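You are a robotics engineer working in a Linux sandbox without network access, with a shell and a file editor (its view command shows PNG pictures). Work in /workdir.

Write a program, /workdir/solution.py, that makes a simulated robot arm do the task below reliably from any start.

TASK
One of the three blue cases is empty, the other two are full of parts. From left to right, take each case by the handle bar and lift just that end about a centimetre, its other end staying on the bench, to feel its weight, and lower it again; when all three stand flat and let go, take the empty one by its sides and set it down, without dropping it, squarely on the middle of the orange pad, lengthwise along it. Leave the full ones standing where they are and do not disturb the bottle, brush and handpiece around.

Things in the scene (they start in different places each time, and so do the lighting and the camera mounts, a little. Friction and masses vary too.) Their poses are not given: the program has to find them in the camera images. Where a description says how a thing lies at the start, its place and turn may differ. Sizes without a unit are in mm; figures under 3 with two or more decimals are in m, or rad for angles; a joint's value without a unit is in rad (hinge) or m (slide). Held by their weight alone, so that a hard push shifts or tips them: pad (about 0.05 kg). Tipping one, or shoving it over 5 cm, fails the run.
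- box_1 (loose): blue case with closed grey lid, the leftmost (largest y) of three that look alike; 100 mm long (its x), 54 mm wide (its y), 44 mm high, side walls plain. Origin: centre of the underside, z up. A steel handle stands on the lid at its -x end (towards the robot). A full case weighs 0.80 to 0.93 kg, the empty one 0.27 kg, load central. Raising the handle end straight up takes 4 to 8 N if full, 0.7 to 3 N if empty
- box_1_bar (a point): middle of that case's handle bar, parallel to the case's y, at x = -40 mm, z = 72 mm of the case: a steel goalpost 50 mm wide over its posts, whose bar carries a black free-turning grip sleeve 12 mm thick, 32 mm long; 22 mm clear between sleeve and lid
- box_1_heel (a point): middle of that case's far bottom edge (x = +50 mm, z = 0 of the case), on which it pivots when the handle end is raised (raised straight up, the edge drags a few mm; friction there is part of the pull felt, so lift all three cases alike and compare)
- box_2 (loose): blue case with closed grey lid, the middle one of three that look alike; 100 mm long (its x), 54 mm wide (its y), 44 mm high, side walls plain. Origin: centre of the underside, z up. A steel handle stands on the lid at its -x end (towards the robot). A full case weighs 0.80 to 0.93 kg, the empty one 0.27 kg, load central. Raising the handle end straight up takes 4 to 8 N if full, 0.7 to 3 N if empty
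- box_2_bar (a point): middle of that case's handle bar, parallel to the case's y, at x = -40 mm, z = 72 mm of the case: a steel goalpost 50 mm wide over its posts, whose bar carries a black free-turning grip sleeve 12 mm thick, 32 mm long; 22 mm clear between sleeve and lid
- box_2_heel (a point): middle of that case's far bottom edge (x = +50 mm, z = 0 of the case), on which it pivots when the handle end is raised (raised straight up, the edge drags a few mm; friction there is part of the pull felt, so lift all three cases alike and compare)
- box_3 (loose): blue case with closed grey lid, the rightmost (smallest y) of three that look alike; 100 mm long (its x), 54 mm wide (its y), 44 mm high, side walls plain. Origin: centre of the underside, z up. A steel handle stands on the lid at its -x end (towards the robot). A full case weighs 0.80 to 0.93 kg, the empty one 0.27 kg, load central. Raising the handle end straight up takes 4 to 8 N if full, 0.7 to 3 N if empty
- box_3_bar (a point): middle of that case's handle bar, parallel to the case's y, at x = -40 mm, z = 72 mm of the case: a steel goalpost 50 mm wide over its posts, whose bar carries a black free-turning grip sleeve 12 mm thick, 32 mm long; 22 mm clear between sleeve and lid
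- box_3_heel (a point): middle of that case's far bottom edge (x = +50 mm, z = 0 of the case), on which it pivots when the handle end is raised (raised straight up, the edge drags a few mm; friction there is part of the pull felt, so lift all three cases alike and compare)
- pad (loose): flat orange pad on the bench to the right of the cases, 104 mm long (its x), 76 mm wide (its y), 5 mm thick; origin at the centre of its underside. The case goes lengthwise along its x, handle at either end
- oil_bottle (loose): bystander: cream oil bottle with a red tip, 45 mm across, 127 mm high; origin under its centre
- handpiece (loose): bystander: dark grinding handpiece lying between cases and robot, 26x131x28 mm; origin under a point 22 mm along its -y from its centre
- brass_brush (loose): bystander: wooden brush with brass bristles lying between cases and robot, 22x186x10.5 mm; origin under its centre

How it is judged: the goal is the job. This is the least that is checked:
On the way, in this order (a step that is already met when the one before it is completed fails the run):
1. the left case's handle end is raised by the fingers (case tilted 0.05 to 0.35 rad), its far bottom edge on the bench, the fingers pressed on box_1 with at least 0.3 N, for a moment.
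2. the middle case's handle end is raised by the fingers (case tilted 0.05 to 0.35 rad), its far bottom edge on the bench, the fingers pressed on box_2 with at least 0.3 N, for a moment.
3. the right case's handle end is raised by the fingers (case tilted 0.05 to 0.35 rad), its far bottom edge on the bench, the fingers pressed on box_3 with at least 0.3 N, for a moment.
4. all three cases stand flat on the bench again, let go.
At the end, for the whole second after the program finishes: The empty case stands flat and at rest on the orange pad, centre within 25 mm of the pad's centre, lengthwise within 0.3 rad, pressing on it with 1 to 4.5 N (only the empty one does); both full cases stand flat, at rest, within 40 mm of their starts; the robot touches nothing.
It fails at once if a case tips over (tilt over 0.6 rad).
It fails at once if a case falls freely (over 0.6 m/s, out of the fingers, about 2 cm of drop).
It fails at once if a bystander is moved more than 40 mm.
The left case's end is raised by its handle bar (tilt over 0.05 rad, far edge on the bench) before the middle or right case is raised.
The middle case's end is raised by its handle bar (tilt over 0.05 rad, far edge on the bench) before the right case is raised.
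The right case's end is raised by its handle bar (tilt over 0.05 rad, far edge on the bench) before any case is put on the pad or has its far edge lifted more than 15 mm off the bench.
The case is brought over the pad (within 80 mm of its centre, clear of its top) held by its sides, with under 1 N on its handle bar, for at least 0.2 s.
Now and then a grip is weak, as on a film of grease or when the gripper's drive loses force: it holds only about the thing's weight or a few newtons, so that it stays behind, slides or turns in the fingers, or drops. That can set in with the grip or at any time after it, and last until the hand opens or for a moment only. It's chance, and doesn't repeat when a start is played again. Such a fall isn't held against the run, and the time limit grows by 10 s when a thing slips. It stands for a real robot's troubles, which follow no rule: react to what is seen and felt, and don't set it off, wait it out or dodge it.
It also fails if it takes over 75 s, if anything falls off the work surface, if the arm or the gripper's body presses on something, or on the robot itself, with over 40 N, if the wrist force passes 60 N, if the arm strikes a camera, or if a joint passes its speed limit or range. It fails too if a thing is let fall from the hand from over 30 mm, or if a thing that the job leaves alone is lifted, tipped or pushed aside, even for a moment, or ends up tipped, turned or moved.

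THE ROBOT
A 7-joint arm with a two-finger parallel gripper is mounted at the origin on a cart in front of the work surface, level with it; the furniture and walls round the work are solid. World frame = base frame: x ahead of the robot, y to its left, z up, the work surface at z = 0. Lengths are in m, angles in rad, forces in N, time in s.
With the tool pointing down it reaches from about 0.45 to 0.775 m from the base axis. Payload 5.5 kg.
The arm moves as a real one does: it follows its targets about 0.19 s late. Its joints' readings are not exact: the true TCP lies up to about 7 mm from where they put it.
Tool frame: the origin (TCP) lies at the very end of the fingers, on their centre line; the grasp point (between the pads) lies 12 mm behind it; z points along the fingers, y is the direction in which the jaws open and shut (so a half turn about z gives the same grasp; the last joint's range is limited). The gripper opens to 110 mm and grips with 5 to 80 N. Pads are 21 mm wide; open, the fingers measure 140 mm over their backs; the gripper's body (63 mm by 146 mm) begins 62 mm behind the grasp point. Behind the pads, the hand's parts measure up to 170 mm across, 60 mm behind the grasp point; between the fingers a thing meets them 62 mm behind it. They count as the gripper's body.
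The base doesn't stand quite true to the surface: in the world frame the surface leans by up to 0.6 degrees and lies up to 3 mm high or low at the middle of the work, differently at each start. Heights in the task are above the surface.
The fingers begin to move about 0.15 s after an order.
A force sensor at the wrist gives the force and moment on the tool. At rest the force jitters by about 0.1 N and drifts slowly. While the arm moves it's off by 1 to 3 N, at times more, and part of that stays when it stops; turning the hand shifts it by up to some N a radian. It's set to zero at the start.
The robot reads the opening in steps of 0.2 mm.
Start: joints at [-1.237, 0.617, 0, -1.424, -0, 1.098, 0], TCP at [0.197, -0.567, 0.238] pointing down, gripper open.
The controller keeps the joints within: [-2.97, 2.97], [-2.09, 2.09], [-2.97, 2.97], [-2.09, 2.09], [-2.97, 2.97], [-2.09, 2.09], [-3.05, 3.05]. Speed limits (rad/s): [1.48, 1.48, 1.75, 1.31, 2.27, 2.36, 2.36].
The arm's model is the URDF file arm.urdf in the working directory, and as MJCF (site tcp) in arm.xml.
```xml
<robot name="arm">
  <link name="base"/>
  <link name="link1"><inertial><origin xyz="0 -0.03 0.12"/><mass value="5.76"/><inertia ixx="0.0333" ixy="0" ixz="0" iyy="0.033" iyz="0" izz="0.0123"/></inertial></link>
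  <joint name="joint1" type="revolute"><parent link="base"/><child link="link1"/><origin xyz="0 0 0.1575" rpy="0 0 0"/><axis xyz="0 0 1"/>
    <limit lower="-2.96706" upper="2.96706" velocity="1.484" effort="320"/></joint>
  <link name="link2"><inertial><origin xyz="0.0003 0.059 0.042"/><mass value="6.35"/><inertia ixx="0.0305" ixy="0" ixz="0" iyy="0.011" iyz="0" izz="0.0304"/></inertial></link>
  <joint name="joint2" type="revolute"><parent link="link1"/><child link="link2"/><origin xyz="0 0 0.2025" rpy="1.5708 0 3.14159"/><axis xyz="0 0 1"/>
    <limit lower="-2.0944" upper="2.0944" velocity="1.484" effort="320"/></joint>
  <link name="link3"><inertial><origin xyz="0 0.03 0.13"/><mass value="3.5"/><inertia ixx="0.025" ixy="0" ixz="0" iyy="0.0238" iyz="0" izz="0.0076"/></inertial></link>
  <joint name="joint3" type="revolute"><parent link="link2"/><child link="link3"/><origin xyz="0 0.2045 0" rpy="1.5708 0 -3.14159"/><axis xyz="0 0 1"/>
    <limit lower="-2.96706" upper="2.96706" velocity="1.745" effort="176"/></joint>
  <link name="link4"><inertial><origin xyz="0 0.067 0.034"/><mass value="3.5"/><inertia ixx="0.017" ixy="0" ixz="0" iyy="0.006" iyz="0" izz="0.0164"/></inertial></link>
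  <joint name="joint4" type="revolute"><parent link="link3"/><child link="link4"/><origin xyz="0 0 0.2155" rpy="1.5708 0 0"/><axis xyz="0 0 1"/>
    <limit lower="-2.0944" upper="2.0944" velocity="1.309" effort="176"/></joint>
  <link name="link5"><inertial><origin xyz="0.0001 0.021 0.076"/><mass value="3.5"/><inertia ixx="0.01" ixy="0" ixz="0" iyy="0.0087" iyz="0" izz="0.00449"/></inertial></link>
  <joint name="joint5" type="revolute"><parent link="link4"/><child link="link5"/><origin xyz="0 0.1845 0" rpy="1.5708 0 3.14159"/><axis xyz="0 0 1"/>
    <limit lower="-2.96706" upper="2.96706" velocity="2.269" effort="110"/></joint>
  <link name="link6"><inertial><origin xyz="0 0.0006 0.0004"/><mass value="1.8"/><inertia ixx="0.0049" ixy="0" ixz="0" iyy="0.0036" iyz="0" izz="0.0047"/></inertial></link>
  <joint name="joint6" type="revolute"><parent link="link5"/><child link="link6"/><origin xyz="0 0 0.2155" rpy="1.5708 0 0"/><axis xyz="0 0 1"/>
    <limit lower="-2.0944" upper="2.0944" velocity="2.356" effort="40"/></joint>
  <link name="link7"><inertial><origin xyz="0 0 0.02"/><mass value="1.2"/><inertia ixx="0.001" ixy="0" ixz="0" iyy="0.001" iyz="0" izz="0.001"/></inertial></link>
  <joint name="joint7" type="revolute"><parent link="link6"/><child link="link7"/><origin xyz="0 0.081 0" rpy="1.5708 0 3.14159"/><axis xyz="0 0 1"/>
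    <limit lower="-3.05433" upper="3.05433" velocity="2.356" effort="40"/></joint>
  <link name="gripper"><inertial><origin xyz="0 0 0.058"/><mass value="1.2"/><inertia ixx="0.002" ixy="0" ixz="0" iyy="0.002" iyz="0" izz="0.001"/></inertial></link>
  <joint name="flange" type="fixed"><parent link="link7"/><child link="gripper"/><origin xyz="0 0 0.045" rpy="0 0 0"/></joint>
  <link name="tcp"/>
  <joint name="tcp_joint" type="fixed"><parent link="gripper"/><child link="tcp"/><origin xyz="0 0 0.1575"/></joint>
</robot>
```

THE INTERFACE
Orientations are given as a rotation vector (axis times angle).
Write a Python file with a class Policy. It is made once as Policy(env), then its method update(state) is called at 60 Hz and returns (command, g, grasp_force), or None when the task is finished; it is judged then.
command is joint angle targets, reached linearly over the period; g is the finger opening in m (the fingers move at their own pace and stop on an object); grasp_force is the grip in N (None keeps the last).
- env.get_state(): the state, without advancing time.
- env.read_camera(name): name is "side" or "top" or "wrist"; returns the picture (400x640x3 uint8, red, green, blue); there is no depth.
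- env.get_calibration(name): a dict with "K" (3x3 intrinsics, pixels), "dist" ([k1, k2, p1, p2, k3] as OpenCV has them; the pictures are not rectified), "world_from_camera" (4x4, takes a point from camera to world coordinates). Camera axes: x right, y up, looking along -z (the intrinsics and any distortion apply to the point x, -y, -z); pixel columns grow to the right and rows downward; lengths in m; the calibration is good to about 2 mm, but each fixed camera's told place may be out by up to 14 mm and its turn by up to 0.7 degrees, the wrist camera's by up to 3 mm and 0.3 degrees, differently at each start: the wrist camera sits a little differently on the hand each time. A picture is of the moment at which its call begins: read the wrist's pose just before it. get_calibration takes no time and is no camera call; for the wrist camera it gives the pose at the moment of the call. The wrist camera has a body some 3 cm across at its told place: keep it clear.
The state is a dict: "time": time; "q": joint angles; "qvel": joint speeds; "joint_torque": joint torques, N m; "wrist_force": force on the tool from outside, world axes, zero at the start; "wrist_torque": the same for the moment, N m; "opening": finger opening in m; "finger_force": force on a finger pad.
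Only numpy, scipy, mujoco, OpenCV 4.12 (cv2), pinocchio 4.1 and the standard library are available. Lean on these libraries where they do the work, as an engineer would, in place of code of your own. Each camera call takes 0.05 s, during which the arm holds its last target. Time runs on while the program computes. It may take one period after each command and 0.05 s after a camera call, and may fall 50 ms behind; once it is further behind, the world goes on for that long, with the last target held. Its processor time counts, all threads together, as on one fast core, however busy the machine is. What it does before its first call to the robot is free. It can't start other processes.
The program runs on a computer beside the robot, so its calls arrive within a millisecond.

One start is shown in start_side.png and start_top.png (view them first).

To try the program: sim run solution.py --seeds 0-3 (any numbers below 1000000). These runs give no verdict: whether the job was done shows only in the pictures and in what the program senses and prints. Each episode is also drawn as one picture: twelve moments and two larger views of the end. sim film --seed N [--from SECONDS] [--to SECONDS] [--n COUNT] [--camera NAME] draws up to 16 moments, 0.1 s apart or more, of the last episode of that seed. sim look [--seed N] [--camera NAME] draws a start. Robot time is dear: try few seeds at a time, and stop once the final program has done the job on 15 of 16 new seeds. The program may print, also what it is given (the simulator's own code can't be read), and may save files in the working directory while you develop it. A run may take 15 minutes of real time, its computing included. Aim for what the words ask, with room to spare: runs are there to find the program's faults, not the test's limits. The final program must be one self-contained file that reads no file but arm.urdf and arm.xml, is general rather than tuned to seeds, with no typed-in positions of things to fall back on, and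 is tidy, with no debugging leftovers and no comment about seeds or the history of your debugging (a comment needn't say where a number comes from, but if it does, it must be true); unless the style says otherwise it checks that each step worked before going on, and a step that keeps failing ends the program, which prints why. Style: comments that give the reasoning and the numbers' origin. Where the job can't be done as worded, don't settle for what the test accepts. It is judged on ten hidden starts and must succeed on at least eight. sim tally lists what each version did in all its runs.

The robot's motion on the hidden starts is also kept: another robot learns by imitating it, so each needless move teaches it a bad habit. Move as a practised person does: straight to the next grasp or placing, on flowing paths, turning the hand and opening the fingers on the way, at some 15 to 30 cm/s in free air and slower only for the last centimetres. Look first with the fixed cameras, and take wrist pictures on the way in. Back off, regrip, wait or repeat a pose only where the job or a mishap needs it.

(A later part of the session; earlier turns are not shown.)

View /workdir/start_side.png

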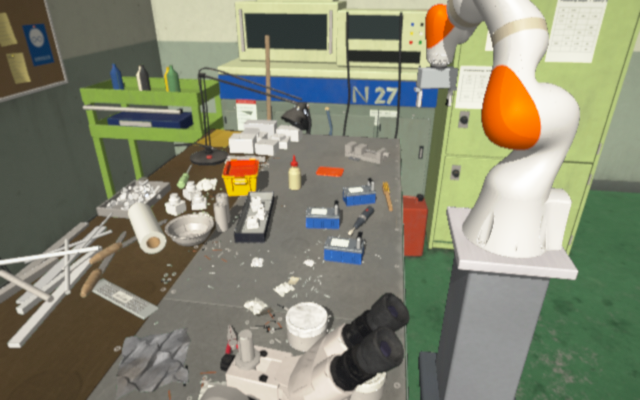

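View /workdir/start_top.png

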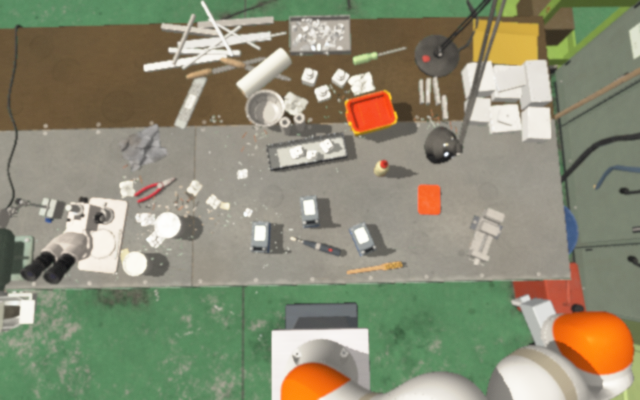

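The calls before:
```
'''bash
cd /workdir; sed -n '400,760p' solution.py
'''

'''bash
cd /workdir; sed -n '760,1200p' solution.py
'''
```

```text

def within_reach(place):
    """By arm.xml, the wrist's centre lies 283.5 mm behind the TCP and gets at most 820 mm from the
    shoulder; the last 30 mm are left alone, as the elbow races there."""
    return np.linalg.norm(apply(frame(np.r_[place, 0]), 0.2835 * Z) - 0.36 * Z) < 0.79


def nearest_turn(place, reference):
    """place with whole turns added to its yaw: within the wrist's range, and nearest reference."""
    options = [place + [0, 0, 0, k * 2 * np.pi, 0] for k in range(-2, 3)]
    return min((option for option in options if abs(wrist_turn(option)) < 3.25),
               key=lambda option: abs(option[3] - reference[3]))


class Arm:
    """Kinematics from arm.xml, and the joint targets last sent."""

    SOLVED = [0, 1, 3, 4, 5, 6]  # joint 3, the elbow's swivel, is chosen apart

    def __init__(self, q):
        self.model = mujoco.MjModel.from_xml_path("arm.xml")
        self.data = mujoco.MjData(self.model)
        self.site = self.model.site("tcp").id
        self.q, self.swivel = np.array(q), q[2]

    def tool(self, q):
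        self.data.qpos[:] = q
        mujoco.mj_kinematics(self.model, self.data)
        T = np.eye(4)
        T[:3, :3] = self.data.site_xmat[self.site].reshape(3, 3)
        T[:3, 3] = self.data.site_xpos[self.site]
        return T

    def follow(self, place, goal):
        """The next joint targets for the hand at place, on its way to goal."""
        # Joint 7 stops short of half a turn. By the model, each radian of swivel gives it at
        # least 0.55 rad more, so the elbow eases over ahead of a goal that needs this.
        turn, q = wrist_turn(goal), self.q.copy()
        self.swivel += (-np.sign(turn) * max(abs(turn) - 2.95, 0) / 0.55 - self.swivel) * PERIOD / 0.22
        q[2] += (self.swivel - q[2]) * PERIOD / 0.22
        target, jacobian = frame(np.r_[place, 0]) @ TOOL_FROM_HAND, np.zeros((6, 7))
        for _ in range(2):  # Newton steps; the last targets are a close start
            T = self.tool(q)
            mujoco.mj_comPos(self.model, self.data)
            mujoco.mj_jacSite(self.model, self.data, jacobian[:3], jacobian[3:], self.site)
            twist = Rotation.from_matrix(target[:3, :3] @ T[:3, :3].T).as_rotvec()
            error = np.r_[target[:3, 3] - T[:3, 3], twist]
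            q[self.SOLVED] += np.linalg.lstsq(jacobian[:, self.SOLVED], error, rcond=1e-3)[0]
        step = 0.92 * JOINT_SPEED_LIMITS * PERIOD
        low, high = self.model.jnt_range.T
        self.q = np.clip(np.clip(q, self.q - step, self.q + step), low + 0.015, high - 0.015)
        return self.q


class Stroke:
    """A change of place from rest to rest: cosine speed ramps either side of a steady stretch.

    bow is the sideways offset half way; turn is how far joint 7 moves, if not as far as the yaw.
    """

    def __init__(self, change, start, speed=SPEED, bow=(0, 0, 0), turn=None):
        self.change, self.start, self.bow = np.asarray(change, float), start, np.r_[bow, 0, 0]
        # The length of a shallow parabola, or the turn's equivalent if that takes longer.
        length = max(np.hypot(np.linalg.norm(self.change[:3]), 2.3 * np.linalg.norm(bow)),
                     abs(self.change[3] if turn is None else turn) * speed / TURN_SPEED)
        self.ramp = np.clip(np.sqrt(np.pi * length / (2 * ACCELERATION)), 0.15, 0.35)
        self.duration = self.ramp + max(length / speed, self.ramp)

    @property
    def end(self):
        return self.start + self.duration

    def run_up(self, t):
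        """Distance covered t seconds into a ramp up to unit speed."""
        inside = np.clip(t, 0, self.ramp)
        return (inside / 2 - self.ramp / (2 * np.pi) * np.sin(np.pi * inside / self.ramp)
                + np.maximum(t - self.ramp, 0))

    def at(self, time):
        t, steady = np.asarray(time)[..., None] - self.start, self.duration - self.ramp
        done = (self.run_up(t) - self.run_up(t - steady)) / steady
        return done * self.change + 4 * done * (1 - done) * self.bow


class Path:
    """The hand's target as a sum of overlapping strokes, which rounds corners and lets a
    correction be added on the move. Its clock stops while the target is held for a picture."""

    def __init__(self, place):
        self.origin, self.strokes, self.clock = np.array(place, float), [], 0.0

    @property
    def goal(self):
        return self.origin + sum(stroke.change for stroke in self.strokes)

    @property
    def end(self):
        return max([stroke.end for stroke in self.strokes], default=self.clock)

    @property
    def velocity(self):
        return (self.at(self.clock) - self.at(self.clock - PERIOD)) / PERIOD

    def at(self, time):
        return self.origin + sum(stroke.at(time) for stroke in self.strokes)

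    def advance(self):
        self.origin = self.origin + sum(s.change for s in self.strokes if s.end <= self.clock)
        self.strokes = [s for s in self.strokes if s.end > self.clock]
        self.clock += PERIOD
        return self.at(self.clock) + LEAD * self.velocity

    def add(self, change, start=0.0, **style):
        """Add a stroke that begins at start, or now if that is past."""
        self.strokes.append(Stroke(change, max(start, self.clock), **style))
        return self.strokes[-1]

    def level_to(self, z, start=0.0, **style):
        return self.add([0, 0, z - self.goal[2], 0, 0], start, **style)

    def line_up(self, place):
        """A small correction of everything but height."""
        return self.add((place - self.goal) * [1, 1, 0, 1, 1], speed=0.12)

    def cross_to(self, place, z, start=0.0, bow=0.0):
        """Head for height z over place, bowed away from the base by bow, or more if reach demands."""
        place = np.r_[place[:2], z, place[3:]]
        here, change = self.goal, place - self.goal
        outward = np.array([change[1], -change[0], 0]) / max(np.hypot(*change[:2]), 1e-6)
        outward *= np.sign(outward @ here[:3])
        u = np.linspace(0, 1, 21)[:, None]
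        nearest = min(NEAREST_REACH, np.hypot(*here[:2]), np.hypot(*place[:2])) - 0.003
        for bow in np.arange(bow, 0.3, 0.005):
            x, y, _ = (here[:3] + u * change[:3] + 4 * u * (1 - u) * bow * outward).T
            if np.hypot(x, y).min() > nearest:
                break
        # With the hand leaning, joint 7 has to run faster than the yaw over part of a turn.
        turn = (wrist_turn(place) - wrist_turn(here)) * (1 + 1.3 * min(abs(here[4]), abs(place[4])))
        return self.add(change, start, bow=bow * outward, turn=turn)

    def brake(self):
        """Give up the strokes and slow to rest: the second half of a stroke at the present speed."""
        coast = Stroke(self.velocity * 0.2, self.clock - 0.2)
        coast.ramp, coast.duration = 0.2, 0.4
        self.origin, self.strokes = self.at(self.clock) - coast.change / 2, [coast]

    def stop_at(self, z):
        """Give up the strokes at once, at height z: for when the hand has met something."""
        self.origin, self.strokes = self.at(self.clock), []
        self.origin[2] = z


class Route(NamedTuple):
    """One way to carry the case: up, across and down, with the corners rounded."""

    half_turn: bool  # puts the handle at the pad's far end, and the camera on the robot's side
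    height: float
    bow: float
    wait: float  # share of the rise that is over before the crossing begins
    glide: float  # seconds before arriving at which a high route starts to sink to the lowest

    HEIGHTS = (0.045, 0.105, 0.15)  # 2 cm or so over the handpiece, the cases and the bottle

    def set_off(self, path, goal):
        """Add all but the last descent to path. Returns the time at which that should start."""
        floor = max(path.goal[2], goal[2])
        rise = path.level_to(floor + self.height)
        cross = path.cross_to(goal, floor + self.height, rise.start + self.wait * rise.duration, self.bow)
        down = max(cross.end - 0.5 * (1 - self.wait), rise.end)
        if self.glide:
            sink = path.level_to(floor + self.HEIGHTS[0], max(cross.end - self.glide, rise.end), speed=0.13)
            down = max(down, sink.end - sink.ramp)
        return down


ROUTES = [Route(*style) for style in itertools.product((False, True), Route.HEIGHTS, (0, -0.05, 0.05),
                                                       (0.35, 0.7), (0.9, 0))
          if style[1] > Route.HEIGHTS[0] or not style[4]]


class Clearance:
    """Distances, by MuJoCo, from the hand (and the case in it) to the tall things on the bench."""

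    MARGIN = 0.022  # wanted; covers the centimetre or so to which bottle and lamp are known

    def __init__(self, cases, bottle, lamp, opening, held=None):
        def geom(kind, pos, size, angles=(0, 0, 0)):
            pos, size, angles = (" ".join(map(str, numbers)) for numbers in (pos, size, angles))
            return f'<geom type="{kind}" pos="{pos}" size="{size}" euler="{angles}"/>'

        def case(pose):  # its body, and a slab for the handle
            return (geom("box", apply(frame(pose), CASE[2] / 2 * Z), CASE / 2, pose[3:])
                    + geom("box", apply(frame(pose), BAR - 0.011 * Z), (0.007, 0.025, 0.018), pose[3:]))

        things = "".join(map(case, cases))
        if bottle is not None:  # in the pictures it is full width to 0.7 of its height, then a cap
            things += geom("cylinder", bottle, (BOTTLE_RADIUS, 0.7 * BOTTLE_HEIGHT))
            things += geom("cylinder", bottle, (0.6 * BOTTLE_RADIUS, BOTTLE_HEIGHT))
        if lamp is not None:  # a little larger, and taller, as a ball fits the shade only roughly
            things += geom("capsule", lamp, (LAMP_RADIUS + 0.005, 0.015))
        fingers = (FINGER_HALF_WIDTH, opening / 2 + FINGER_THICKNESS, PALM_DEPTH / 2)
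        hand = (geom("box", PALM_DEPTH / 2 * Z, fingers)
                + geom("box", (PALM_DEPTH + 0.043) * Z, (*PALM_HALF, 0.043))  # up to the flange
                + geom("sphere", (0.073, 0.018, 0.137), (0.022,))  # the camera, at its told place
                + geom("capsule", 0.26 * Z, (0.06, 0.05))  # the wrist, round joint 6
                + ("" if held is None else case(held)))
        self.model = mujoco.MjModel.from_xml_string(
            f'<mujoco><compiler angle="radian" eulerseq="zyx"/>'
            f'<worldbody>{things}<body><freejoint/>{hand}</body></worldbody></mujoco>')
        self.data = mujoco.MjData(self.model)
        self.pairs = np.argwhere(self.model.geom_bodyid[:, None] < self.model.geom_bodyid)

    def at(self, place):
        """The least distance with the hand at place, MARGIN at most."""
        # For boxes with parallel faces MuJoCo now and then answers exactly 0; a nudge cures that.
        for nudge in (0, 1e-4, -1e-4, 2e-4, -2e-4):
            self.data.qpos[:3] = place[:3] + nudge
            mujoco.mju_euler2Quat(self.data.qpos[3:], np.r_[place[3:], 0] + nudge, "zyx")
            mujoco.mj_kinematics(self.model, self.data)
            a, b = self.data.geom_xpos[self.pairs.T]
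            near = np.linalg.norm(a - b, axis=1) < self.model.geom_rbound[self.pairs].sum(1) + self.MARGIN
            distance = min([mujoco.mj_geomDistance(self.model, self.data, i, j, self.MARGIN, None)
                            for i, j in self.pairs[near]], default=self.MARGIN)
            if distance != 0:
                break
        return distance


# -------------------------------------------------------------------------------- task

HOVER = 0.112  # TCP over the bench between cases: 3 cm clear of the handles, label in full view
LOOKOUT = 0.18  # TCP height for a wider view
RETREAT = 0.09  # TCP over the pad at the end: just above the handle
SIDE_GRIP_HEIGHT = 0.029  # grasp point: pads on the walls above the load, palm 1 cm over the handles
BAR_OPENING, SIDE_OPENING = 0.040, 0.072
# Holds several times a full case's 8 N pull, yet slides before a jam can reach the 60 N limit.
GRIP_FORCE = 15.0
TILT = 0.117  # raises the bar, 90 mm from the heel and 72 mm above it, by 10 mm
ATTEMPTS = 4

# How far a guessed pose may be out (x, y, z, yaw, pitch, roll), and the share of edge points
# that must then agree with the picture.
STANDING = np.array([0.005, 0.005, 0.008, 0.08, 0.008, 0.008])
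HANDLED = np.array([0.005, 0.005, 0.005, 0.05, 0.08, 0.03])
FALLEN = np.array([0.008, 0.008, 0.015, 0.10, 0.10, 0.10])
GOOD_FIT = 0.65


class Dropped(Exception):
    """The case has left the fingers."""


def fit_case(shot, guesses, sigma=HANDLED, base=np.eye(4)):
    """A case's pose from the guess that leads to the best fit, or None if none fits well."""
    best, most = None, GOOD_FIT
    for guess in guesses:
        pose, share = fit_edges(shot, case_edges, guess, sigma, base=base)
        if share > most:
            best, most = pose, share
        if most > 0.92:  # no other guess could do much better
            break
    return best


def level(pose):
    return np.r_[pose[:4], 0, 0]


def tilted(case, tilt):
    """The transform of a standing case once it has pivoted on its heel."""
    return frame(level(case)) @ frame([*HEEL, 0, tilt, 0]) @ frame([*-HEEL, 0, 0, 0])


def bar_place(case, tilt=0.0):
    """The hand on the bar, jaws along the case, camera to the right; 2 mm deep, in case it slips."""
    return place_at(apply(tilted(case, tilt), BAR) - 0.002 * Z, case[3] - np.pi / 2)


def gripped_point(held):
    """The point of the case that lies between the pads, from the case's pose in the hand."""
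    return apply(np.linalg.inv(frame(held)), GRASP_DEPTH * Z)


class SideGrip(NamedTuple):
    """A grip across the case, with the camera over the end that has no handle."""

    lean: float  # towards that end (the handle is in the way of the other); keeps off the lamp
    shift: float  # along the case, from its middle
    opening: float  # on the way down

    def place(self, case):
        return place_at(apply(frame(case), np.array([self.shift, 0, SIDE_GRIP_HEIGHT])), case[3], self.lean)

    @property
    def half_turns(self):
        """A lean helps only if it is towards the robot at the pad, which takes the half turn."""
        return (True,) if self.lean else (False, True)

    @property
    def held(self):
        """The case's pose in the hand."""
        return pose_of(np.linalg.inv(frame(np.r_[self.place(np.zeros(6)), 0])))

    def standing_place(self, target, held):
        """The hand's place that stands the case, really held at the pose held, on the pose target.

        A case that hangs askew levels itself about the grasp point as it is set down.
        """
        return place_at(apply(frame(level(target)), gripped_point(held)), target[3], self.lean)


# Plainest first. A shifted grip is the last resort: the case would turn in it if it were weak.
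SIDE_GRIPS = [SideGrip(lean, shift, opening)
              for lean, shift in [(0, 0), (0, 0.012), (0, -0.012), (0.2, 0), (0.3, 0.005), (0.3, 0.02),
                                  (0.42, 0.02), (0, 0.024), (0, -0.024)]
              for opening in (SIDE_OPENING, 0.064)]


class Policy:
    """Runs job(), a generator that yields once per control period."""

    def __init__(self, env):
        self.env, self.state = env, env.get_state()
        self.arm = Arm(self.state["q"])
        self.path = Path(pose_of(self.hand())[:5])
        self.opening, self.force = self.state["opening"], GRIP_FORCE
        self.mount_error = np.zeros(3)  # of the wrist camera's told place, in the tool frame
        self.forces = deque(maxlen=18)  # the last 0.3 s of wrist force
        self.cases = self.pad = self.bottle = self.lamp = None
        self.rough = []  # those of them whose place so far rests on the top camera
        self.steps = self.job()

    def update(self, state):
        self.state = state
        self.forces.append(state["wrist_force"])
        try:
            next(self.steps)
        except StopIteration:
            return None
        except Failure as failure:
            self.say(f"Giving up: {failure}.")
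            return None
        return self.arm.follow(self.path.advance(), self.path.goal), self.opening, self.force

    def job(self):
        self.survey()
        yield from self.fly_in()
        pulls = [(yield from self.weigh(0))]
        for i in (1, 2):
            yield from self.hop(bar_place(self.cases[i]), self.cases[i][2] + HOVER, BAR_OPENING)
            pulls.append((yield from self.weigh(i)))
        # By the masses given, the pulls should be 1.5 N for the empty case and 4.5 to 5.3 N for
        # a full one. If the lightest two are not well apart, feel both once more.
        if np.diff(np.sort(pulls))[0] < 1.2:
            for i in sorted(np.argsort(pulls)[:2], reverse=True):
                yield from self.hop(bar_place(self.cases[i]), self.cases[i][2] + HOVER, BAR_OPENING)
                pulls[i] = yield from self.weigh(i)
            if np.diff(np.sort(pulls))[0] < 0.6:
                raise Failure(f"no case is clearly the lightest (pulls {np.round(pulls, 1)} N)")
        empty = int(np.argmin(pulls))
        self.say(f"Pulls {np.round(pulls, 1)} N: case {empty + 1} is the empty one.")
```

```text
        self.say(f"Pulls {np.round(pulls, 1)} N: case {empty + 1} is the empty one.")
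        yield from self.deliver(empty)

    def say(self, text):
        print(f"{self.state['time']:.1f} s: {text}")

    # ---- sensing

    def hand(self):
        return self.arm.tool(self.state["q"]) @ TOOL_FROM_HAND

    def fixed_shot(self, name):
        return Shot(self.env.read_camera(name), self.env.get_calibration(name))

    def wrist_shot(self):
        """A wrist picture with the fingers and the palm masked; self.state is of its moment."""
        self.state, calibration = self.env.get_state(), self.env.get_calibration("wrist")
        hand, soon = self.hand(), self.arm.tool(self.state["q"] + PERIOD * self.state["qvel"])
        # In pictures taken at full speed, edges were smeared over up to 8 pixels.
        speed = np.linalg.norm(soon[:3, 3] - hand[:3, 3]) / PERIOD
        shot = Shot(self.env.read_camera("wrist"), calibration, blur=np.hypot(1, 1.9 * speed / SPEED))
        shot.T[:3, 3] -= (hand @ TOOL_FROM_HAND)[:3, :3] @ self.mount_error
        inner, wide = self.state["opening"] / 2 - 0.002, FINGER_HALF_WIDTH + 0.002
        for side in (1, -1):
            outer = side * (inner + FINGER_THICKNESS + 0.005)
            shot.hide(apply(hand, corners((-wide, side * inner, -0.002), (wide, outer, PALM_DEPTH))))
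        shot.hide(apply(hand, corners((*-PALM_HALF, PALM_DEPTH), (*PALM_HALF, PALM_DEPTH))))
        return shot

    def mean_force(self, seconds):
        count = round(seconds / PERIOD)
        for _ in range(count):
            yield
        return np.mean(list(self.forces)[-count:], axis=0)

    def pushed_up(self, force):
        """Has the hand just met something below? Judged against the upper quartile of the last
        moments, as the reading drifts and dips on braking, and with more margin at speed."""
        upward = np.array(self.forces)[:, 2]
        return upward[-1] - np.percentile(upward, 75) > force + 25 * np.linalg.norm(self.path.velocity[:3])

    def survey(self):
        top, side = self.fixed_shot("top"), self.fixed_shot("side")
        self.cases, self.pad = find_cases(top, side), find_pad(top)
        if self.pad is None:
            raise Failure("the top camera shows no orange pad")
        self.bottle, self.lamp = find_bottle(top, side), find_lamp(top, side, self.pad)
        self.rough = [thing for thing in (*self.cases, self.pad, self.bottle, self.lamp) if thing is not None]

    def correct_map(self, rough, true):
        """The top camera is out by much the same everywhere: move the rest as this thing has moved."""
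        if any(thing is rough for thing in self.rough):
            self.rough = [thing for thing in self.rough if thing is not rough]
            for thing in self.rough:
                thing[:3] += true[:3] - rough[:3]

    def calibrate_mount(self, shot):
        """Find the wrist camera's true place on the hand from where it shows the open fingers."""
        tool = self.hand() @ TOOL_FROM_HAND
        shot.hidden[:] = 0
        error, share = fit_edges(shot, lambda eye: finger_edges(self.state["opening"]), np.zeros(6),
                                 np.repeat([0.003, 1e-4], 3), reaches=(12, 5, 3), base=tool)
        if share > 0.8:
            self.mount_error = error[:3]
            shot.T[:3, 3] -= tool[:3, :3] @ self.mount_error

    def look_at_pad(self, shot, sigma):
        """Refine the pad's pose, if the picture shows it well."""
        for guess in (self.pad, find_pad(shot)):
            if guess is not None and np.linalg.norm(guess[:2] - self.pad[:2]) < 0.06:
                guess = np.r_[guess[:2], self.pad[2], self.pad[3] + wrap(2 * (guess[3] - self.pad[3])) / 2, 0, 0]
                pad, share = fit_edges(shot, pad_edges, guess, sigma)
                if share > 0.85:
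                    self.correct_map(self.pad, pad)
                    self.pad = pad
                    return

    def look_for_case(self, shot, i, radius=0.035, spread=0.3, sigma=STANDING):
        """Update case i's pose, sought within radius and spread (yaw) of the last; True if found."""
        last = self.cases[i]
        others = np.array([case[:2] for k, case in enumerate(self.cases) if k != i])

        def guesses():
            yield last
            yaws = last[3] + np.linspace(-spread, spread, 2 * round(spread / 0.1) + 1)
            for _, rough in search_cases(shot, last[:3], (radius, radius), yaws, step=max(0.0015, radius / 50),
                                         gap=0.003, label_contrast=0.3):
                if np.linalg.norm(others - rough[:2], axis=1).min() > 0.025:
                    yield rough
                    if spread > np.pi / 2:  # the label looks the same after a half turn
                        yield np.r_[apply(frame(rough), 2 * LABEL_CENTRE * X), rough[3] + np.pi, 0, 0]

        pose = fit_case(shot, itertools.islice(guesses(), 7), sigma)
        if pose is not None:
            self.correct_map(last, pose)
            self.cases[i] = pose
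        return pose is not None

    # ---- moving

    def run_to(self, time):
        while self.path.clock < time:
            yield

    def wait(self, seconds):
        yield from self.run_to(self.path.clock + seconds)

    def until(self, condition, time):
        """Run until the condition holds (True) or the clock reaches time (False)."""
        while not condition():
            if self.path.clock >= time:
                return False
            yield
        return True

    def fly_in(self):
        """Sweep in towards the left case. The sweep passes over the pad: one picture there
        calibrates the wrist camera and shows by how much the top camera's map is out."""
        def pad_in_view():  # clear of the fingers, and as near the picture's middle as it will get
            camera = self.env.get_calibration("wrist")["world_from_camera"]
            right, up, back = apply(np.linalg.inv(camera), self.pad[:3])
            return -up / back > np.clip(abs(right / back) - 0.3, 0.12, 0.28)

        place = bar_place(self.cases[0])
        sweep = self.path.cross_to(place, LOOKOUT)
        yield from self.until(pad_in_view, sweep.end - 1)
        shot = self.wrist_shot()
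        self.calibrate_mount(shot)
        self.opening = BAR_OPENING
        self.look_at_pad(shot, STANDING)
        self.path.add((bar_place(self.cases[0]) - place) * [1, 1, 0, 0, 0], speed=0.03)
        # The camera trails the hand here, so this case comes out from behind the fingers late:
        # the descent begins before the picture of it.
        self.path.level_to(LOOKOUT - 0.035, sweep.end - 0.35)
        yield from self.run_to(sweep.end - 0.15)

    def hop(self, place, z, opening):
        """Up off the last grasp to height z and over place; returns some 5 cm before arriving."""
        rise = self.path.level_to(z)
        cross = self.path.cross_to(nearest_turn(place, self.path.goal), z, rise.start + 0.15)
        yield from self.wait(0.2)
        self.opening = opening
        yield from self.run_to(max(cross.end - 0.3, rise.end - 0.05))

    def sight(self, i, sigma=STANDING):
        """Locate case i from the end of the approach, or failing that from a halt above it."""
        for radius in (0.035, 0.05, 0.05):
            if self.look_for_case(self.wrist_shot(), i, radius, sigma=sigma):
                return
            self.path.level_to(self.cases[i][2] + LOOKOUT - 0.03)
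            yield from self.run_to(self.path.end + LAG)
        raise Failure(f"the wrist camera does not find case {i + 1}")

    def go_down(self, place):
        """Line up and descend round a thing; returns as the hand arrives."""
        place = nearest_turn(place, self.path.goal)
        line_up = self.path.line_up(place)
        descent = self.path.level_to(place[2], speed=0.22)
        # The fingers must be in line by the time they are down to the handles' height.
        below = BAR[2] + SLEEVE_RADIUS + self.pad[2] - place[2]
        share_above = np.clip(1 + below / min(descent.change[2], -1e-3), 0.3, 0.8)
        descent.start = max(descent.start, line_up.end - share_above * descent.duration)
        yield from self.run_to(descent.end - 0.1)

    def grip(self, width, extra=0.0):
        """Close; True if the fingers press firmly on something of that width, or up to extra more.

        They close slowly over the last millimetres, so as not to knock the case, and touch only
        once the arm is at rest: contacts are so stiff that 0.3 mm more travel makes 30 N.
        """
        self.force, start = GRIP_FORCE, self.path.clock
        while self.state["finger_force"] < 0.7 * GRIP_FORCE and self.path.clock < start + 0.9:
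            self.opening = max(width + 0.006 - 0.06 * (self.path.clock - start), 0)
            yield
        self.opening = 0.0
        return (self.state["finger_force"] > 0.7 * GRIP_FORCE
                and -0.004 < self.state["opening"] - width < 0.004 + extra)

    def release(self, opening):
        self.opening = opening
        if not (yield from self.until(lambda: self.state["opening"] > opening - 0.008, self.path.clock + 1.5)):
            raise Failure("the fingers do not open")

    # ---- weighing

    def swing(self, case, start, end):
        """Move the hand as the bar moves, from one tilt of the case to another."""
        a, middle, b = (bar_place(case, tilt) for tilt in (start, (start + end) / 2, end))
        return self.path.add(b - a, speed=0.04, bow=(middle - (a + b) / 2)[:3])

    def weigh(self, i):
        """Raise and lower case i's handle end, arriving from above. Returns the pull it takes."""
        yield from self.sight(i)
        for _ in range(ATTEMPTS):
            case, tilt = self.cases[i], 0.0
            yield from self.go_down(bar_place(case))
            if (yield from self.grip(2 * SLEEVE_RADIUS)):
                yield from self.run_to(self.swing(case, 0, TILT).end + 2 * LAG)
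                loaded = yield from self.mean_force(0.2)
                tilt = self.seen_tilt(case)
                yield from self.lower_handle(case, tilt)
            yield from self.release(BAR_OPENING)
            unloaded = yield from self.mean_force(0.12)
            seen = self.look_for_case(self.wrist_shot(), i, radius=0.015, spread=0.1)
            if tilt > 0.65 * TILT:
                # Friction at the heel changes the force on the bar but not its moment about the
                # heel, which is the weight's alone. Give that as the upward pull it amounts to.
                raised = tilted(case, tilt)
                lever, axis = raised[:3, :3] @ (BAR - HEEL), raised[:3, 1]
                return np.cross(lever, unloaded - loaded) @ axis / (np.cross(lever, Z) @ axis)
            self.say(f"The handle of case {i + 1} did not come up with the fingers: gripping again.")
            if not seen:
                yield from self.sight(i)
        raise Failure(f"the handle of case {i + 1} could not be raised")

    def seen_tilt(self, case):
        """The tilt a wrist picture shows, as the bar may have slid in the fingers; 0 if none."""
        pose = fit_case(self.wrist_shot(), [pose_of(tilted(case, t)) for t in (TILT, 0, TILT / 2)])
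        return 0.0 if pose is None else pose[4] - case[4]

    def lower_handle(self, case, tilt):
        """Swing down by as much as the case is up; returns when the fingers should be told to open."""
        lowering = self.swing(case, TILT if tilt > 0.75 * TILT else max(tilt, 0), 0)
        # The fingers start 0.15 s after the order, so just after the lagging arm has arrived.
        if (yield from self.until(lambda: self.pushed_up(8), lowering.end - 0.06)):
            self.path.stop_at(self.hand()[2, 3])

    # ---- delivering

    def deliver(self, i):
        """Bring case i to the pad, taking it up anew from wherever a slip leaves it."""
        yield from self.get_above(i, STANDING)
        for _ in range(ATTEMPTS):
            grip = self.choose_side_grip(i)
            self.opening = grip.opening
            route = yield from self.together(self.go_down(grip.place(self.cases[i])), self.plan(i, grip))
            try:
                # A case that has fallen onto something lies rolled, and is wider between the pads.
                if (yield from self.grip(CASE[1], extra=FINGER_PAD_LENGTH * abs(self.cases[i][5]))):
                    yield from self.while_held(self.carry(i, grip, route))
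                yield from self.release(grip.opening)
                standing = fit_case(self.wrist_shot(), [self.cases[i]])
                if standing is None:
                    yield from self.find_again(i)
                else:
                    self.cases[i] = standing
            except Dropped:
                self.say("The case has slipped out of the fingers: looking for it.")
                self.path.brake()
                self.cases[i] = np.r_[self.hand()[:2, 3], self.pad[2], self.path.goal[3], 0, 0]
                yield from self.find_again(i)
            if self.on_pad(self.cases[i]):
                offset, turn = self.pad_misfit(self.cases[i])
                self.say(f"The case stands on the pad, {1000 * offset:.1f} mm and {turn:.2f} rad from true.")
                self.path.level_to(max(self.path.goal[2], self.pad[2] + PAD[2] + RETREAT))
                yield from self.run_to(self.path.end + LAG)
                return
            self.say("Taking the case again.")
        raise Failure("the empty case could not be stood on the pad")

    def get_above(self, i, sigma):
        grip = self.choose_side_grip(i)
        yield from self.hop(grip.place(self.cases[i]), self.cases[i][2] + HOVER, grip.opening)
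        yield from self.sight(i, sigma)

    def pad_misfit(self, case):
        """How far the case is from standing on the pad's middle, and how far turned or tilted."""
        offset = np.linalg.norm(case[:3] - self.pad[:3] - PAD[2] * Z)
        return offset, max(abs(wrap(2 * (case[3] - self.pad[3]))) / 2, *np.abs(case[4:]))

    def on_pad(self, case):
        offset, turn = self.pad_misfit(case)
        return offset < 0.008 and turn < 0.08

    def pad_target(self, half_turn):
        return np.r_[self.pad[:3] + PAD[2] * Z, self.pad[3] + np.pi * half_turn, 0, 0]

    def surroundings(self, i):
        return self.cases[:i] + self.cases[i + 1:], self.bottle, self.lamp

    def choose_side_grip(self, i):
        """The plainest grip that leaves the hand room both round case i and on the pad."""
        rooms = {opening: Clearance(*self.surroundings(i), opening) for opening in {g.opening for g in SIDE_GRIPS}}

        def shortage(grip):  # the cases' places are well known, so 5 mm will do among them
            room = rooms[grip.opening]
            on_pad = max(min(room.at(grip.place(self.pad_target(half_turn) + [0, 0, z, 0, 0, 0]))
                             for z in (0, RETREAT / 2, RETREAT)) for half_turn in grip.half_turns)
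            return max(0.005 - room.at(grip.place(self.cases[i])), 0.010 - on_pad, 0)

        grips = [grip for grip in SIDE_GRIPS if within_reach(grip.place(self.cases[i]))]
        if not grips:
            raise Failure("the empty case is out of reach")
        # If none has all the room wanted, an awkward grip must gain a few millimetres to be worth it.
        return (next((grip for grip in grips if shortage(grip) == 0), None)
                or min(grips, key=lambda grip: shortage(grip) + 0.01 * grip.lean + 0.1 * abs(grip.shift)))

    def plan(self, i, grip):
        """The quickest and lowest route that keeps clear; yields now and then to spread the work."""
        start = nearest_turn(grip.place(self.cases[i]), self.path.goal)
        others, bottle, lamp = self.surroundings(i)
        if Clearance(others, None, None, grip.opening).at(start) < 0:
            raise Failure("the other cases leave the hand no room round the empty one")
        room = Clearance(others, bottle, lamp, CASE[1], grip.held)
        best, least, tightest = None, np.inf, 0.0
        for count, route in enumerate(route for route in ROUTES if route.half_turn in grip.half_turns):
            path, goal = Path(start), nearest_turn(grip.place(self.pad_target(route.half_turn)), start)
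            path.level_to(goal[2], route.set_off(path, goal))
            places = path.at(np.arange(0, path.end, 0.05))
            # In seconds, with charges for height (a fall would be longer), turning and nearness.
            cost = path.end + 6 * places[:, 2].mean() + 0.3 * abs(goal[3] - start[3])
            if cost < least:
                gaps = np.array([room.at(place) for place in places])
                cost += 3 * np.sum((1 - gaps / room.MARGIN) ** 3)
                if cost < least:
                    best, least, tightest = route, cost, gaps.min()
            if count % 3 == 0:
                yield
        if tightest < -0.01:  # palm and lamp are drawn larger than life by at least this much
            raise Failure("there is no way to the pad that keeps the hand clear of the things round it")
        return best

    @staticmethod
    def together(motion, work):
        """Run two generators side by side until both are done; returns work's result."""
        while True:
            next(motion, None)
            try:
                next(work)
            except StopIteration as done:
                yield
                yield from motion
                return done.value
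            yield

    def while_held(self, steps):
        for _ in steps:
            if self.state["opening"] < CASE[1] - 0.008:
                raise Dropped
            yield

    def see_held(self, held, grip):
        """A picture, and the case's pose in the hand: as last held, slid, turned, or squared up."""
        shot, hand = self.wrist_shot(), self.hand()
        pivot, up = GRASP_DEPTH * Z, hand[2, :3]
        guesses = [pose_of(frame([*pivot - slide * up, 0, turn, 0]) @ frame([*-pivot, 0, 0, 0]) @ frame(held))
                   for slide, turn in [(0, 0), (0.008, 0), (0.018, 0), (0.003, 0.2), (0.003, -0.2)]]
        return shot, fit_case(shot, guesses + [grip.held], base=hand)

    def carry(self, i, grip, route):
        """Take the gripped case to the pad and stand it there, or back if it slips at once."""
        def place_on(target):
            return nearest_turn(grip.standing_place(target, held), self.path.goal)

        held = pose_of(np.linalg.inv(self.hand()) @ frame(self.cases[i]))
        down = route.set_off(self.path, place_on(self.pad_target(route.half_turn)))
        yield from self.wait(0.3)
        _, seen = self.see_held(held, grip)
        # In a sound grip the case seems to move by up to 2 mm and 0.03 rad, which is the fits' error.
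        if (seen is None or np.linalg.norm((gripped_point(seen) - gripped_point(held))[::2]) > 0.004
                or abs(seen[4] - held[4]) > 0.1 or self.state["finger_force"] < 0.5 * GRIP_FORCE):
            self.say("The grip is weak: putting the case back.")
            self.path.brake()
            yield from self.run_to(self.path.end + LAG)
            _, seen = self.see_held(held if seen is None else seen, grip)
            held = held if seen is None else seen
            yield from self.set_down(place_on(self.cases[i]), held - grip.held)
            return
        held = seen

        # About 12 cm short of the pad, it shows beside the case: refine both poses once more.
        yield from self.until(lambda: np.linalg.norm(self.hand()[:2, 3] - self.pad[:2]) < 0.125, down)
        shot, seen = self.see_held(held, grip)
        held = held if seen is None else seen
        outline = corners(CASE * [-0.55, -0.58, -0.05], CASE * [0.55, 0.58, 1.05])
        shot.hide(apply(self.hand() @ frame(held), outline))
        self.look_at_pad(shot, STANDING / 2)
        target = self.pad_target(route.half_turn)
        self.path.line_up(place_on(target))
        # A last look comes 3 cm above the pad, since a case that has slid would land early.
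        descent = self.path.level_to(place_on(target)[2] + 0.03, down)
        yield from self.run_to(descent.end - descent.ramp)
        _, seen = self.see_held(held, grip)
        held = held if seen is None else seen
        self.cases[i] = target
        yield from self.set_down(place_on(target), held - grip.held)

    def set_down(self, place, slip):
        """Lower the case to just above place, then creep on until it is felt to stand."""
        hang = np.abs(np.sin(slip[4:])) @ CASE[:2] / 2  # of its lowest corner, if it is askew
        # At 6 mm/s the touch peaks near 10 N. An askew case is pressed on until it has turned flat.
        speed, force = (0.006, 2.5) if hang < 0.004 else (0.015, 10)
        line_up = self.path.line_up(place)
        # The creep begins 3 mm up, the pad's height being seen to about 1.5 mm.
        descent = self.path.level_to(place[2] + hang + 0.003, speed=0.15)
        descent.start += max(line_up.end - descent.end, 0)
        creep = self.path.level_to(place[2] - 0.008, descent.end - 0.15, speed=speed)
        yield from self.until(lambda: self.pushed_up(force), creep.end)
        self.path.stop_at(self.hand()[2, 3])

    def find_again(self, i):
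        """Look all round for the case, which may have bounced and turned, and get above it."""
        self.opening = SIDE_OPENING
        x, y, z = self.cases[i][:3]
        yaw, lean = self.path.goal[3:]
        # First from where the hand stops, then from higher up; the camera sees most on its own
        # side of the hand, so the last look is from further back.
        for height, back in ((None, 0.0), (LOOKOUT, 0.0), (LOOKOUT + 0.08, 0.07)):
            if height is not None:
                rise = self.path.level_to(z + height)
                place = np.array([x - back * np.cos(yaw), y - back * np.sin(yaw), z, yaw, lean])
                self.path.cross_to(place, z + height, rise.end - rise.ramp)
            yield from self.run_to(max(self.path.end, self.path.clock + 0.35) + LAG)  # let it come to rest
            if self.look_for_case(self.wrist_shot(), i, radius=0.13, spread=np.pi, sigma=FALLEN):
                break
        else:
            raise Failure("the empty case is not to be seen standing; it may have tipped over")
        case = self.cases[i]
        if np.abs(case[4:]).max() > 0.3:
            raise Failure("the empty case leans too steeply to be taken by its sides")
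        way = nearest_turn(self.choose_side_grip(i).place(case), self.path.goal) - self.path.goal
        if not self.on_pad(case) and (np.abs(way) > [0.035, 0.035, np.inf, 0.15, 0.05]).any():
            yield from self.get_above(i, FALLEN)
```

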